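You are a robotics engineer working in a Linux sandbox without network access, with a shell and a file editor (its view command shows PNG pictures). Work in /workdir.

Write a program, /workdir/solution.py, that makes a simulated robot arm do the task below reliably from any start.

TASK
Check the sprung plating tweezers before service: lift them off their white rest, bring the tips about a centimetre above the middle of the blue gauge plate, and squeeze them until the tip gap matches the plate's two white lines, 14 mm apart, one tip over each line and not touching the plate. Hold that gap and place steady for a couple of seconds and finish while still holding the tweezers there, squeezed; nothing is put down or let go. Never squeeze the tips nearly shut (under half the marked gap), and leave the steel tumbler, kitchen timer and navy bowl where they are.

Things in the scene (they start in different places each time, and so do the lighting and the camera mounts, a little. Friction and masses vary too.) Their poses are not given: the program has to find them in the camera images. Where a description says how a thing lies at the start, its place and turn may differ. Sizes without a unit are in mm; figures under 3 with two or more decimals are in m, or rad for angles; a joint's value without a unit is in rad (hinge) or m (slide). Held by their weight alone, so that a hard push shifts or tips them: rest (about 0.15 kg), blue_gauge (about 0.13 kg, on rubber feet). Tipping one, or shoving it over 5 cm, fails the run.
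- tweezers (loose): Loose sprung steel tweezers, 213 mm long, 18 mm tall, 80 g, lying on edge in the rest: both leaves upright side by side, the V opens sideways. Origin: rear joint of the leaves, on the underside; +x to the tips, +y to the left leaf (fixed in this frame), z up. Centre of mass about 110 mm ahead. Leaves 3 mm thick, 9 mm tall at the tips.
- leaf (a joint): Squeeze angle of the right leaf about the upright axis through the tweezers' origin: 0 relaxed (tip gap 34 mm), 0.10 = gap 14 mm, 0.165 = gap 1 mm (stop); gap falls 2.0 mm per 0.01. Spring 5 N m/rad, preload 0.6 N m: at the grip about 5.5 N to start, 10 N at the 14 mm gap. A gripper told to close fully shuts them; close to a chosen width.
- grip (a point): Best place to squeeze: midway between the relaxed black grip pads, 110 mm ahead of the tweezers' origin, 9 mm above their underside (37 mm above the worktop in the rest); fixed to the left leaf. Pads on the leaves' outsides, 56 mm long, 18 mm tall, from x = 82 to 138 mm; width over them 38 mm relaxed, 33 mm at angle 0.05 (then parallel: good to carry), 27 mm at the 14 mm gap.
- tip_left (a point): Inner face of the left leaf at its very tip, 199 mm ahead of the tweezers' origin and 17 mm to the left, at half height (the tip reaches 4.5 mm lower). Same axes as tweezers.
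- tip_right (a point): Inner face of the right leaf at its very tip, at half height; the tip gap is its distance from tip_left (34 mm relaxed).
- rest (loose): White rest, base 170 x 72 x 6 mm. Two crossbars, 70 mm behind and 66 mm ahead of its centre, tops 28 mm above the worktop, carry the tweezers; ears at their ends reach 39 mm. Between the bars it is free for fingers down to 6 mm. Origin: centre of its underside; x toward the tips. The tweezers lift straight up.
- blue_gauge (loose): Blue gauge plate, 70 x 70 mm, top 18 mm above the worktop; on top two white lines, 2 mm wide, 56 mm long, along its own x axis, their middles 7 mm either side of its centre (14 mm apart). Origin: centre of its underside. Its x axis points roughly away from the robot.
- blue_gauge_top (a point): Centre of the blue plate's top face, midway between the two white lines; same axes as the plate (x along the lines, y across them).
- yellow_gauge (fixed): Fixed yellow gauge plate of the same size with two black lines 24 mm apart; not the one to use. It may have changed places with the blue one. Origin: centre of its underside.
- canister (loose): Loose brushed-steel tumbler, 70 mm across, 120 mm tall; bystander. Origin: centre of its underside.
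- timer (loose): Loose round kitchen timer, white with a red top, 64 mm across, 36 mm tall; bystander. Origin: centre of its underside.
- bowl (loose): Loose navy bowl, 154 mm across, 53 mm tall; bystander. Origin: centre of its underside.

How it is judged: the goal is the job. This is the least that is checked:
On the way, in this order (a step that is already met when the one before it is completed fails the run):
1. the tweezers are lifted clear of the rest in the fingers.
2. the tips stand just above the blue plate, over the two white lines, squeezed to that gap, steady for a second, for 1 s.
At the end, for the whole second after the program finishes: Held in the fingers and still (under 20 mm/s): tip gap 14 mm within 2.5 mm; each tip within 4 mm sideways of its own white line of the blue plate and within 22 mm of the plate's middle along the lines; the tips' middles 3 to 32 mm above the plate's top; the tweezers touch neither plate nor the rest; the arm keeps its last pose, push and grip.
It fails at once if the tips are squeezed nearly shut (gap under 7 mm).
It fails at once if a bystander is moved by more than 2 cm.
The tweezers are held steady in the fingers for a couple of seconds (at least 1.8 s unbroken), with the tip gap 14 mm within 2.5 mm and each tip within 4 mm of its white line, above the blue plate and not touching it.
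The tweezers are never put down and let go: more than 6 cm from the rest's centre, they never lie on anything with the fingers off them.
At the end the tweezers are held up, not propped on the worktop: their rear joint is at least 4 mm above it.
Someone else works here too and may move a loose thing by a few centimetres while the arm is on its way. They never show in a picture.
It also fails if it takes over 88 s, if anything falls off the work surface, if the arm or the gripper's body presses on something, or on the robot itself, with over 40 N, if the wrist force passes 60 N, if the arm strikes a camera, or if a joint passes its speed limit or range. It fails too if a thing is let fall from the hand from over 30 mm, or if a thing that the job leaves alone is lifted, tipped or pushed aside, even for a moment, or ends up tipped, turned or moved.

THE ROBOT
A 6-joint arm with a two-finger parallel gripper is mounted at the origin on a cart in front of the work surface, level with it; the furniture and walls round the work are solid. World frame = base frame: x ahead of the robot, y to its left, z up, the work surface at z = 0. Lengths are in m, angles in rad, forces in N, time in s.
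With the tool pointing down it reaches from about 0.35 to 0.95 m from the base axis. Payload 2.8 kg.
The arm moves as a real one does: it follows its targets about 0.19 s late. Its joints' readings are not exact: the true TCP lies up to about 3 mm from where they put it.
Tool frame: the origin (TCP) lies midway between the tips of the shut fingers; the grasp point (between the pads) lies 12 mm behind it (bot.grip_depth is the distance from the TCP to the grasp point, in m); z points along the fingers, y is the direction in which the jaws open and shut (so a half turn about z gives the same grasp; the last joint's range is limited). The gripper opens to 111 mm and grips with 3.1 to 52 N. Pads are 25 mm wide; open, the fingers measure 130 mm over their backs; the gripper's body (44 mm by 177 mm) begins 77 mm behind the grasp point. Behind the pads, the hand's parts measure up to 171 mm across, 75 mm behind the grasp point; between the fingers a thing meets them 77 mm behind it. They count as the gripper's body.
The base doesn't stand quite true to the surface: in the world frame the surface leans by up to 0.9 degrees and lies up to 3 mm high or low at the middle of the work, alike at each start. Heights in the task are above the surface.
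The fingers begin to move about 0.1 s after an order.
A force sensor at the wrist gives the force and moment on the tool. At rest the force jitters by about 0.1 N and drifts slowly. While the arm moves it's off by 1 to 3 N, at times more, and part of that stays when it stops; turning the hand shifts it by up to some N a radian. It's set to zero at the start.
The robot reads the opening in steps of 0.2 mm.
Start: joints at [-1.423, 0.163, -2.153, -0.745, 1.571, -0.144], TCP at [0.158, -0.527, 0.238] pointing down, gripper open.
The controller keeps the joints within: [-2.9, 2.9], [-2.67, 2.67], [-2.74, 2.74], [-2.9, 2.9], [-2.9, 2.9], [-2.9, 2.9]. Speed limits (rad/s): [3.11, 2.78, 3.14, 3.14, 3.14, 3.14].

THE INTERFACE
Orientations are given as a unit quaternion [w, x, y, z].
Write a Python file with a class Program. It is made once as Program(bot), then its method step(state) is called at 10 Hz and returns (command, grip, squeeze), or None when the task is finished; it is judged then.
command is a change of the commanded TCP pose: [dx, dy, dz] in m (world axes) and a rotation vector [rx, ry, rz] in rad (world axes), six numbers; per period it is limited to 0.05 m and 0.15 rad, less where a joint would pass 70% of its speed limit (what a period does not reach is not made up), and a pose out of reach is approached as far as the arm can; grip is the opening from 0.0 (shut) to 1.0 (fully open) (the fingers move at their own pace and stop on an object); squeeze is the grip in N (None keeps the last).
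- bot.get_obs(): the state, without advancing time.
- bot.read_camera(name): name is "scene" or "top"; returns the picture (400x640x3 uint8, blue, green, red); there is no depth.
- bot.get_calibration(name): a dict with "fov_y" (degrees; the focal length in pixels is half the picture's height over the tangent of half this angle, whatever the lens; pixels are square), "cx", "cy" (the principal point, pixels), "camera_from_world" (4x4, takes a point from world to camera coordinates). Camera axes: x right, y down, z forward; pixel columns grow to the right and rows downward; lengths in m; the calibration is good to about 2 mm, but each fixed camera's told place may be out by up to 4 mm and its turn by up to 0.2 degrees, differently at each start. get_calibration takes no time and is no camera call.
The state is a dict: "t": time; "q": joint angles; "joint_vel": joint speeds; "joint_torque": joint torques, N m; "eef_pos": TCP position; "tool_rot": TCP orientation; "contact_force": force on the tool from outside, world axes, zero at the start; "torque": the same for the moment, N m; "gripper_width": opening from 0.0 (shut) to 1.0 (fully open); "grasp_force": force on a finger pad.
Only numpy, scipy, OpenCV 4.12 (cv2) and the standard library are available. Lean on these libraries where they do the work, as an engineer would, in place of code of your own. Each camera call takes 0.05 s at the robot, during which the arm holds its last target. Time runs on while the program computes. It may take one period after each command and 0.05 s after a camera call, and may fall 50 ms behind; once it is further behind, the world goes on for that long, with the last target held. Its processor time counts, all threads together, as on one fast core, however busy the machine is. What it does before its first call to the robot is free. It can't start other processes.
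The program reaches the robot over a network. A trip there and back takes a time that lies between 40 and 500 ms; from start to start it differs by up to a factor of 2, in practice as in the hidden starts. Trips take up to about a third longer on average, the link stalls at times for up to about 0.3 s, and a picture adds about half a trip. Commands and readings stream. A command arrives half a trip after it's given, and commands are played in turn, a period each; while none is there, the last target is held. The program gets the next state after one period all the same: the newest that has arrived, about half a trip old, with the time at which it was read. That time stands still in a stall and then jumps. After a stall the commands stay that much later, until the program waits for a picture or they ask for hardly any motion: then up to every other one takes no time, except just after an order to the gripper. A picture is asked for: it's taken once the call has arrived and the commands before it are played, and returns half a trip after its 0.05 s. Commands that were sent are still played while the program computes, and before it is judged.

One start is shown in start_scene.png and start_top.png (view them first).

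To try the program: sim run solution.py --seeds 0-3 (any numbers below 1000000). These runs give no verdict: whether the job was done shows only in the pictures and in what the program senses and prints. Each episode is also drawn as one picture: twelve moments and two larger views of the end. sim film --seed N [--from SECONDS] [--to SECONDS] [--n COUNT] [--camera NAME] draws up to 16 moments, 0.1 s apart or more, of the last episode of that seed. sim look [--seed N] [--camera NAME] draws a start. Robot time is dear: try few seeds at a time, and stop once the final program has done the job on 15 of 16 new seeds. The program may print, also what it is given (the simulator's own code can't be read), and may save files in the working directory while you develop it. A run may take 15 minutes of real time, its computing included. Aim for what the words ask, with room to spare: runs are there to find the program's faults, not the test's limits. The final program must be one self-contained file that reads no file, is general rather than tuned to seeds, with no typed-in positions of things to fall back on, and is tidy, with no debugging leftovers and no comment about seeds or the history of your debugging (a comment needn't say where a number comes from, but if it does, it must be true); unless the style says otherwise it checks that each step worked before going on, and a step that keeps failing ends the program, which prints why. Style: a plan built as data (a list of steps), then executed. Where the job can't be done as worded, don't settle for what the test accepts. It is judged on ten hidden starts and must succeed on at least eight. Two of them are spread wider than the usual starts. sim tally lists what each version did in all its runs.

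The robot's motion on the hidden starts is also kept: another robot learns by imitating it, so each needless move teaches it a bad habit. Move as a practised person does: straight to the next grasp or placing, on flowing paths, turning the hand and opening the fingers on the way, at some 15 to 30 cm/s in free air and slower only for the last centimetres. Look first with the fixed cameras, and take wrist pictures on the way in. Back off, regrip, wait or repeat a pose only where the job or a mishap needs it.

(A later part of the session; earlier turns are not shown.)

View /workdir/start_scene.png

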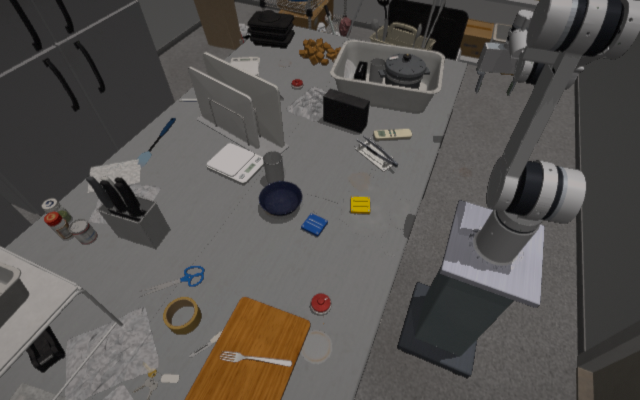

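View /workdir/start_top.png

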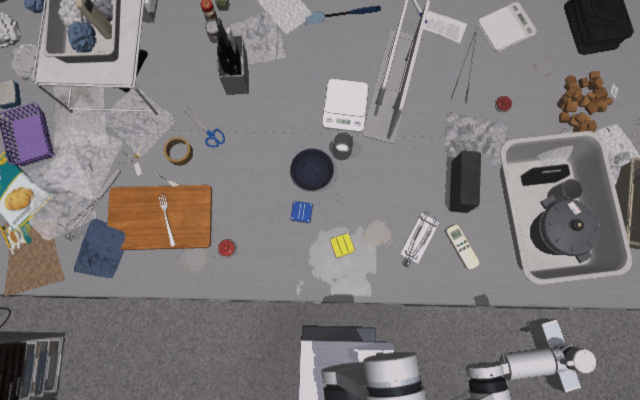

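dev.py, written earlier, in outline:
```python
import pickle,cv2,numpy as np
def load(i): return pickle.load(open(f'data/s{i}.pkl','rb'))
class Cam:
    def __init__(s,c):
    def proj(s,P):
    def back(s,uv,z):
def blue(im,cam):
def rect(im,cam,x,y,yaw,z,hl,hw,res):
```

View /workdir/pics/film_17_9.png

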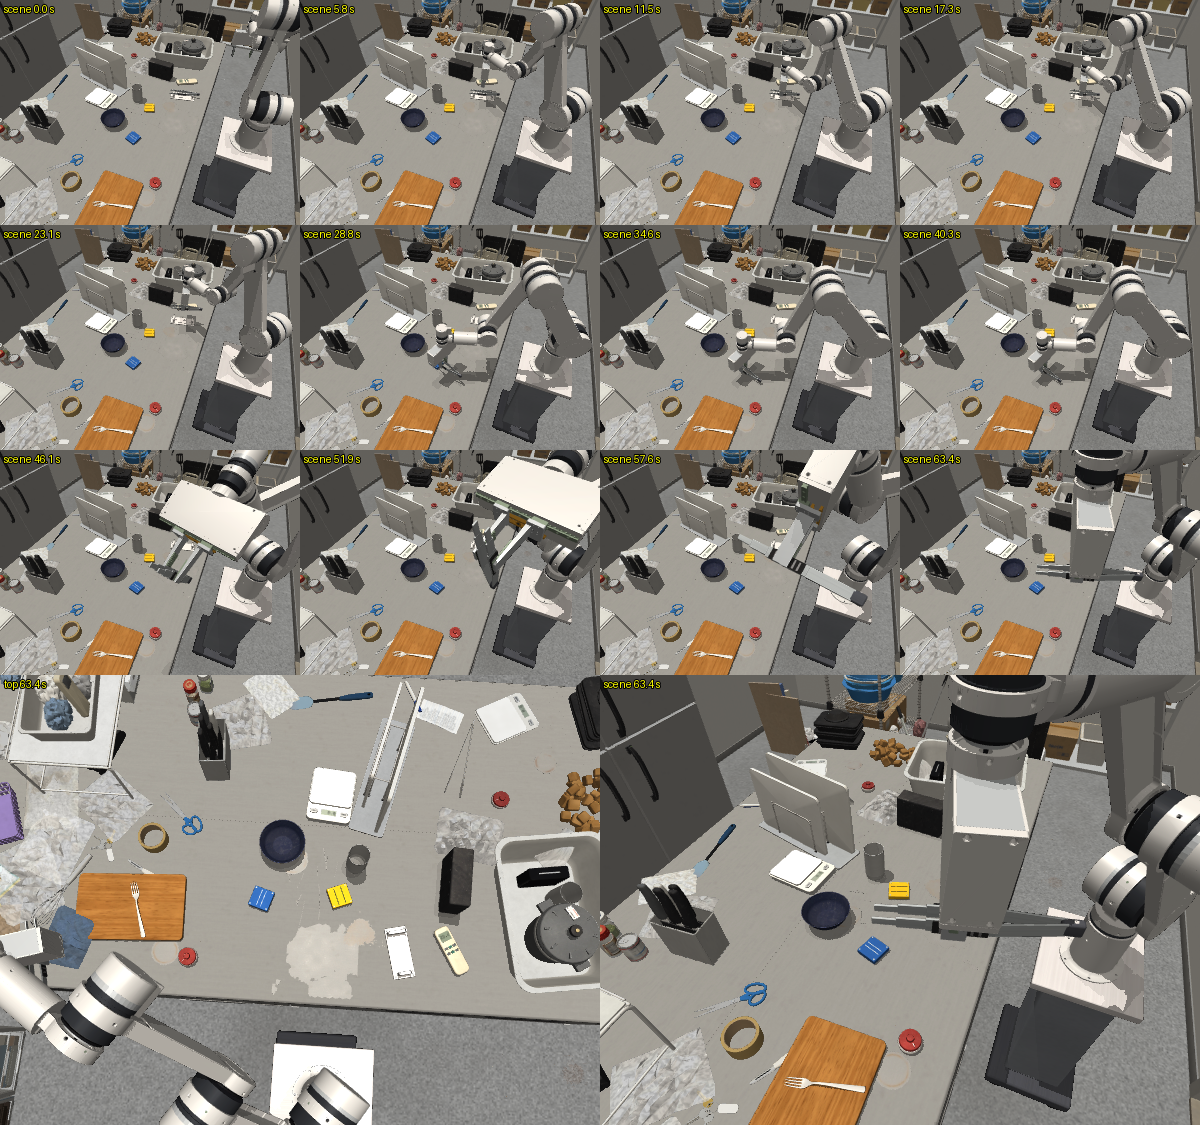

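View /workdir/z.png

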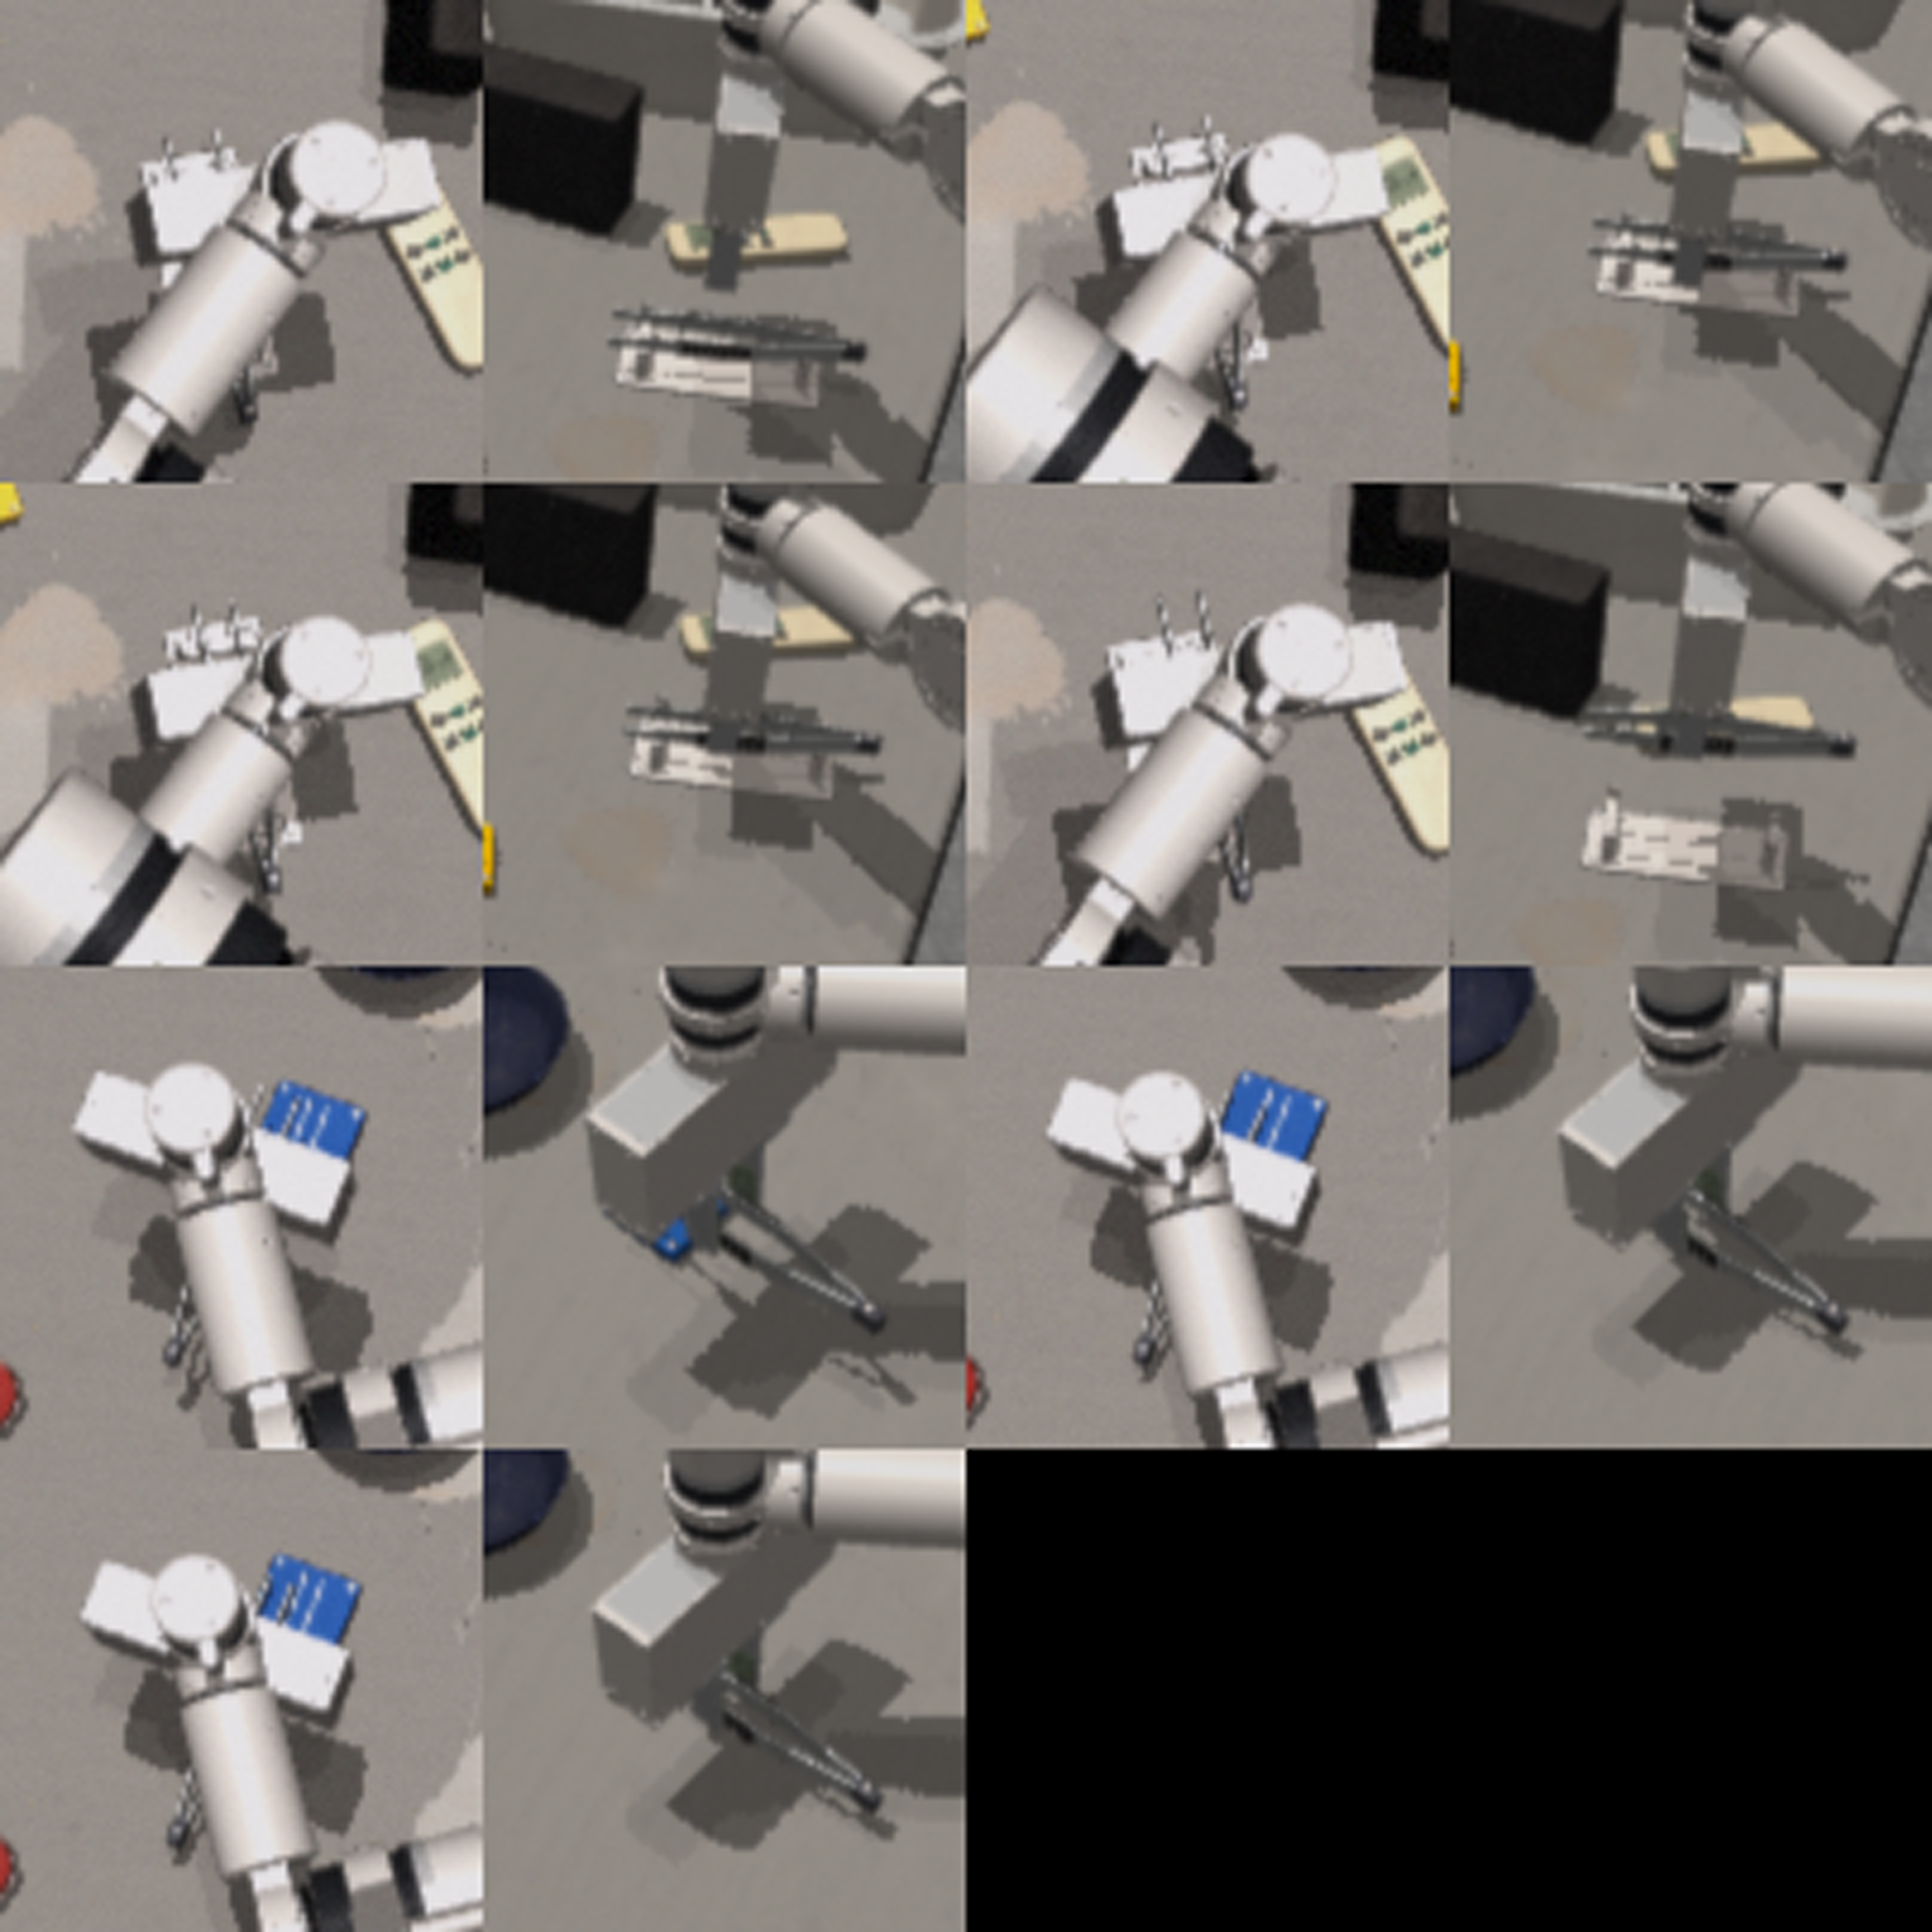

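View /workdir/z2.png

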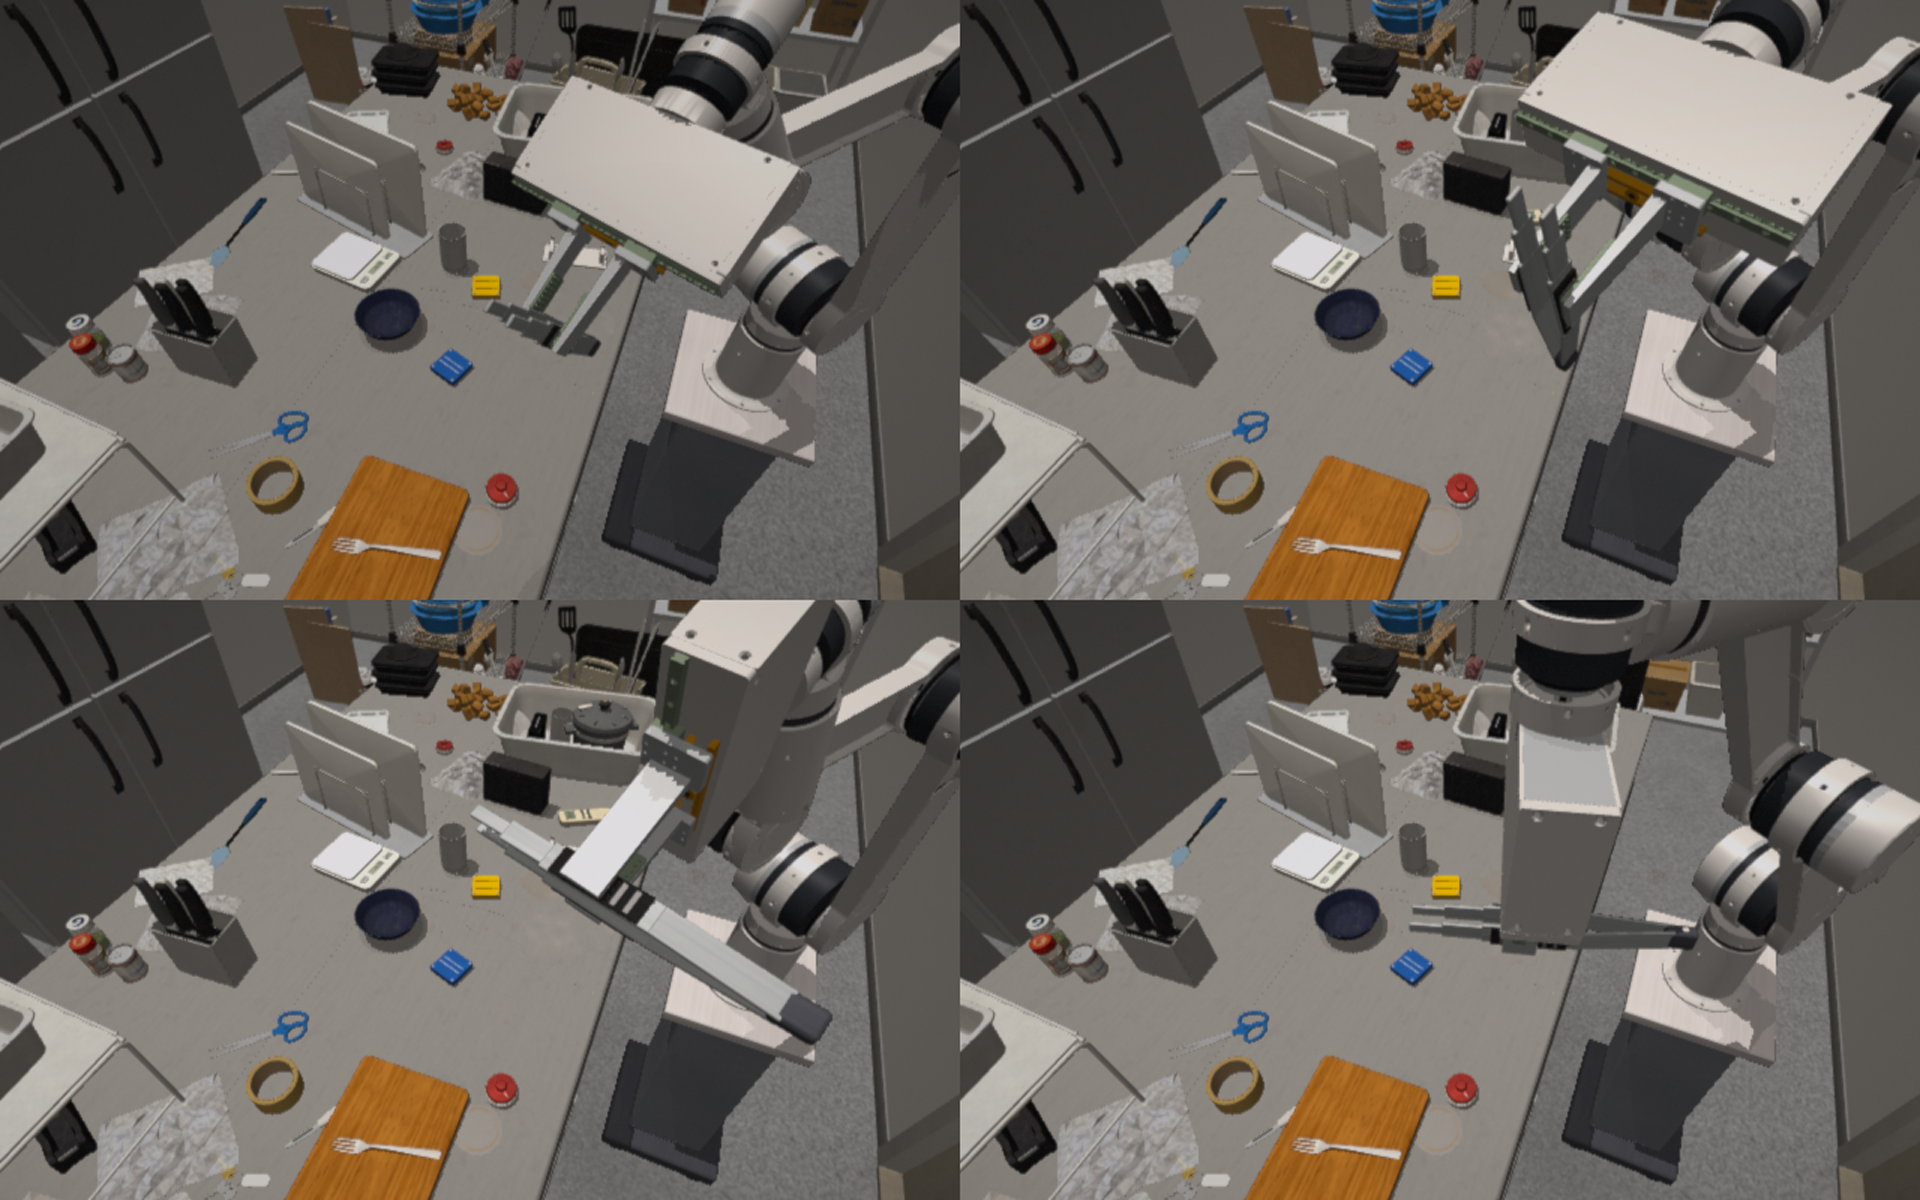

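```bash
cd /workdir; cat > kin.py <<'E'
import numpy as np,pickle
from scipy.spatial.transform import Rotation as Ro
from scipy.optimize import least_squares
def fk(q,k):
    q=np.atleast_2d(q);R=Ro.identity(len(q));p=np.zeros((len(q),3));pts=[]
    for j in range(6):
        a=k[6*j:6*j+3];p=p+R.apply(k[6*j+3:6*j+6]);pts.append(p);R=R*Ro.from_rotvec(q[:,j:j+1]*a/np.linalg.norm(a))
    return p+R.apply(k[36:39]),R*Ro.from_rotvec(k[39:42]),pts
if __name__=='__main__':
    L=pickle.load(open('data/exp9.pkl','rb'))['log'][::3]
    q=np.array([l['q'] for l in L]);P=np.array([l['eef_pos'] for l in L]);R=Ro.from_quat([l['tool_rot'] for l in L],scalar_first=True)
    rng=np.random.default_rng(0)
    for t in range(30):
        k=np.zeros(42);k[0:3]=0,0,1;k[6:9]=0,1,0;k[12:15]=0,-1,0;k[18:21]=0,1,0;k[24:27]=0,0,rng.choice([-1,1]);k[30:33]=rng.normal(size=3);k[39:]=rng.normal(size=3)
        def f(k):
            p,r,_=fk(q,k);return np.r_[(p-P).ravel(),(r*R.inv()).as_rotvec().ravel(),1e-4*k[:36].reshape(6,6)[:,3:].ravel(),np.linalg.norm(k[:36].reshape(6,6)[:,:3],axis=1)-1]
        r=least_squares(f,k,max_nfev=60)
        if r.cost<1e-5:break
    print(r.cost,r.x.reshape(7,6).round(4));np.save('data/k.npy',r.x);k=r.x
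    for tilt in(0,15,20,25,30):
      for x,y,a in[(.474,-.056,.63),(.43,-.05,.0),(.45,-.22,-.45),(.42,.09,0),(.39,.0,0),(.43,.39,-.4),(.5,-.25,.8)]:
        Rt=Ro.from_euler('ZYX',[a,-np.radians(tilt),np.pi])
        s=least_squares(lambda q:np.r_[fk(q,k)[0][0]-[x,y,.022],(fk(q,k)[1]*Rt.inv()).as_rotvec()[0]],[0,.7,-2.3,-1.4,1.57,0])
        print(tilt,x,y,a,s.x.round(2),fk(s.x,k)[2][3].round(3))
E
python3 kin.py
```

```text
1.8295460966483596e-09 [[ 0.      0.      1.      0.      0.      0.1487]
 [ 0.      1.     -0.      0.      0.0198  0.1487]
 [-0.     -1.      0.      0.      0.0198  0.4161]
 [ 0.      1.     -0.     -0.      0.0198  0.3506]
 [ 0.      0.      1.     -0.      0.0198  0.1096]
 [ 0.     -1.      0.      0.     -0.      0.1096]
 [ 0.     -0.2319  0.      1.2092 -1.2092  1.2092]]
0 0.474 -0.056 0.63 [-0.28  0.75 -2.48 -1.66  1.57 -0.91] [[ 0.258 -0.014  0.254]]
0 0.43 -0.05 0.0 [-0.3   0.78 -2.61 -1.82  1.57 -0.3 ] [[ 0.215 -0.004  0.254]]
0 0.45 -0.22 -0.45 [-0.61  0.74 -2.42 -1.59  1.57 -0.16] [[ 0.259 -0.11   0.254]]
0 0.42 0.09 0 [ 0.03  0.78 -2.62 -1.83  1.57  0.03] [[0.201 0.065 0.254]]
0 0.39 0.0 0 [-0.2   0.86 -2.73 -2.02  1.57 -0.2 ] [[0.171 0.025 0.254]]
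0 0.43 0.39 -0.4 [ 0.6   0.76 -2.18 -1.38  1.57  1.  ] [[0.26  0.25  0.254]]
0 0.5 -0.25 0.8 [-0.61  0.75 -2.25 -1.43  1.57 -1.41] [[ 0.309 -0.141  0.254]]
15 0.474 -0.056 0.63 [-0.39  0.94 -2.57 -2.07  1.79 -1.01] [[ 0.217 -0.026  0.216]]
15 0.43 -0.05 0.0 [-0.35  1.18 -2.68 -2.54  1.66 -0.34] [[0.163 0.004 0.192]]
15 0.45 -0.22 -0.45 [-0.64  1.02 -2.51 -2.22  1.62 -0.18] [[ 0.214 -0.084  0.19 ]]
15 0.42 0.09 0 [ 0.03  1.2  -2.68 -2.58  1.56  0.03] [[0.149 0.064 0.189]]
15 0.39 0.0 0 [-0.24  1.4  -2.78 -2.86  1.63 -0.23] [[0.119 0.032 0.191]]
15 0.43 0.39 -0.4 [ 0.69  0.86 -2.23 -1.64  1.34  1.08] [[0.22  0.259 0.219]]
15 0.5 -0.25 0.8 [-0.72  0.78 -2.29 -1.51  1.83 -1.51] [[ 0.28  -0.164  0.243]]
20 0.474 -0.056 0.63 [-0.43  1.02 -2.58 -2.2   1.87 -1.04] [[ 0.206 -0.03   0.202]]
20 0.43 -0.05 0.0 [-0.37  1.33 -2.68 -2.76  1.69 -0.35] [[0.15  0.006 0.169]]
20 0.45 -0.22 -0.45 [-0.64  1.14 -2.51 -2.42  1.64 -0.18] [[ 0.202 -0.077  0.166]]
20 0.42 0.09 0 [ 0.03  1.34 -2.67 -2.79  1.56  0.03] [[0.135 0.064 0.165]]
20 0.39 0.0 0 [-0.26  1.55 -2.76 -3.08  1.66 -0.24] [[0.106 0.034 0.167]]
20 0.43 0.39 -0.4 [ 0.72  0.9  -2.23 -1.72  1.26  1.1 ] [[0.208 0.263 0.206]]
20 0.5 -0.25 0.8 [-0.75  0.8  -2.29 -1.53  1.92 -1.55] [[ 0.271 -0.172  0.238]]
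25 0.474 -0.056 0.63 [-0.47  1.1  -2.59 -2.32  1.96 -1.06] [[ 0.195 -0.033  0.187]]
25 0.43 -0.05 0.0 [-0.39  1.46 -2.65 -2.94  1.73 -0.35] [[0.138 0.008 0.145]]
25 0.45 -0.22 -0.45 [-0.65  1.25 -2.5  -2.6   1.66 -0.18] [[ 0.191 -0.072  0.141]]
25 0.42 0.09 0 [ 0.03  1.47 -2.64 -2.97  1.56  0.03] [[0.124 0.064 0.14 ]]
25 0.39 0.0 0 [-0.27  3.64 -3.57 -6.06  1.69 -0.25] [[0.094 0.035 0.142]]
25 0.43 0.39 -0.4 [ 0.75  0.94 -2.23 -1.79  1.17  1.12] [[0.196 0.266 0.192]]
25 0.5 -0.25 0.8 [-0.79  0.81 -2.3  -1.53  2.01 -1.59] [[ 0.263 -0.179  0.234]]
30 0.474 -0.056 0.63 [-0.52  1.18 -2.59 -2.43  2.04 -1.09] [[ 0.185 -0.037  0.172]]
30 0.43 -0.05 0.0 [-0.41  1.57 -2.61 -3.09  1.77 -0.36] [[0.128 0.009 0.12 ]]
30 0.45 -0.22 -0.45 [-0.66  1.35 -2.47 -2.76  1.68 -0.19] [[ 0.183 -0.068  0.115]]
30 0.42 0.09 0 [ 0.04  1.57 -2.59 -3.12  1.55  0.03] [[0.115 0.063 0.113]]
30 0.39 0.0 0 [-0.29  1.77 -2.66 -3.37  1.72 -0.26] [[0.085 0.036 0.117]]
30 0.43 0.39 -0.4 [ 0.79  0.99 -2.23 -1.86  1.09  1.13] [[0.186 0.27  0.176]]
30 0.5 -0.25 0.8 [-0.82  0.83 -2.3  -1.53  2.09 -1.63] [[ 0.255 -0.187  0.229]]
```

```bash
cd /workdir; cat > ov.py <<'E'
from dev import *
from scipy.spatial.transform import Rotation as Ro
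import itertools
d=pickle.load(open('data/exp9.pkl','rb'));c=Cam(d['cal']['scene']);N=[p for p in d['pics'] if p['name']=='near']
def plane(p,o,u,v,ru,rv,res=.00025):
    # hand frame: x to tips, y left, z up, origin TCP
    R=Ro.from_quat(p['st']['tool_rot'],scalar_first=True).as_matrix()@np.diag([1,-1,-1])
    a,b=np.meshgrid(np.arange(*ru,res),np.arange(rv[1],rv[0],-res))
    P=(np.array(o)+a[...,None]*u+b[...,None]*v)@R.T+p['st']['eef_pos']
    im=cv2.remap(p['scene'],c.proj(P).astype(np.float32),None,cv2.INTER_CUBIC)
    im=(255*(im/255.)**.7).astype(np.uint8)
    for x in np.arange(-.2,.3,.01):
        i=int(round((x-ru[0])/res));j=int(round((rv[1]-x)/res))
        for y in np.arange(-.2,.3,.01): cv2.circle(im,(i,int(round((rv[1]-y)/res))),1,(0,0,255),-1)
        cv2.putText(im,'%d'%round(x*100),(i-6,12),0,.4,(0,255,255));cv2.putText(im,'%d'%round(x*100),(0,j+4),0,.4,(0,255,255))
    return im
X,Y,Z=np.eye(3)
a=plane(N[0],[.022,0,0],Y,Z,(-.12,.1199),(-.01,.2));b=plane(N[3],[0,.0885,0],X,Z,(-.12,.1199),(-.01,.2))
e=plane(N[2],[0,-.0135,0],X,Z,(-.145,.0949),(-.03,.06));f=plane(N[3],[0,0,.02],X,Y,(-.145,.0949),(-.045,.045))
g=plane(N[2],[0,.0135,0],X,Z,(-.145,.0949),(-.03,.06));h=plane(N[1],[0,0,.003],X,Y,(-.145,.0949),(-.045,.045))
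cv2.imwrite('z.png',np.vstack([np.hstack([a,b]),np.hstack([e,f]),np.hstack([g,h])]))
E
python3 ov.py
```

View /workdir/z.png

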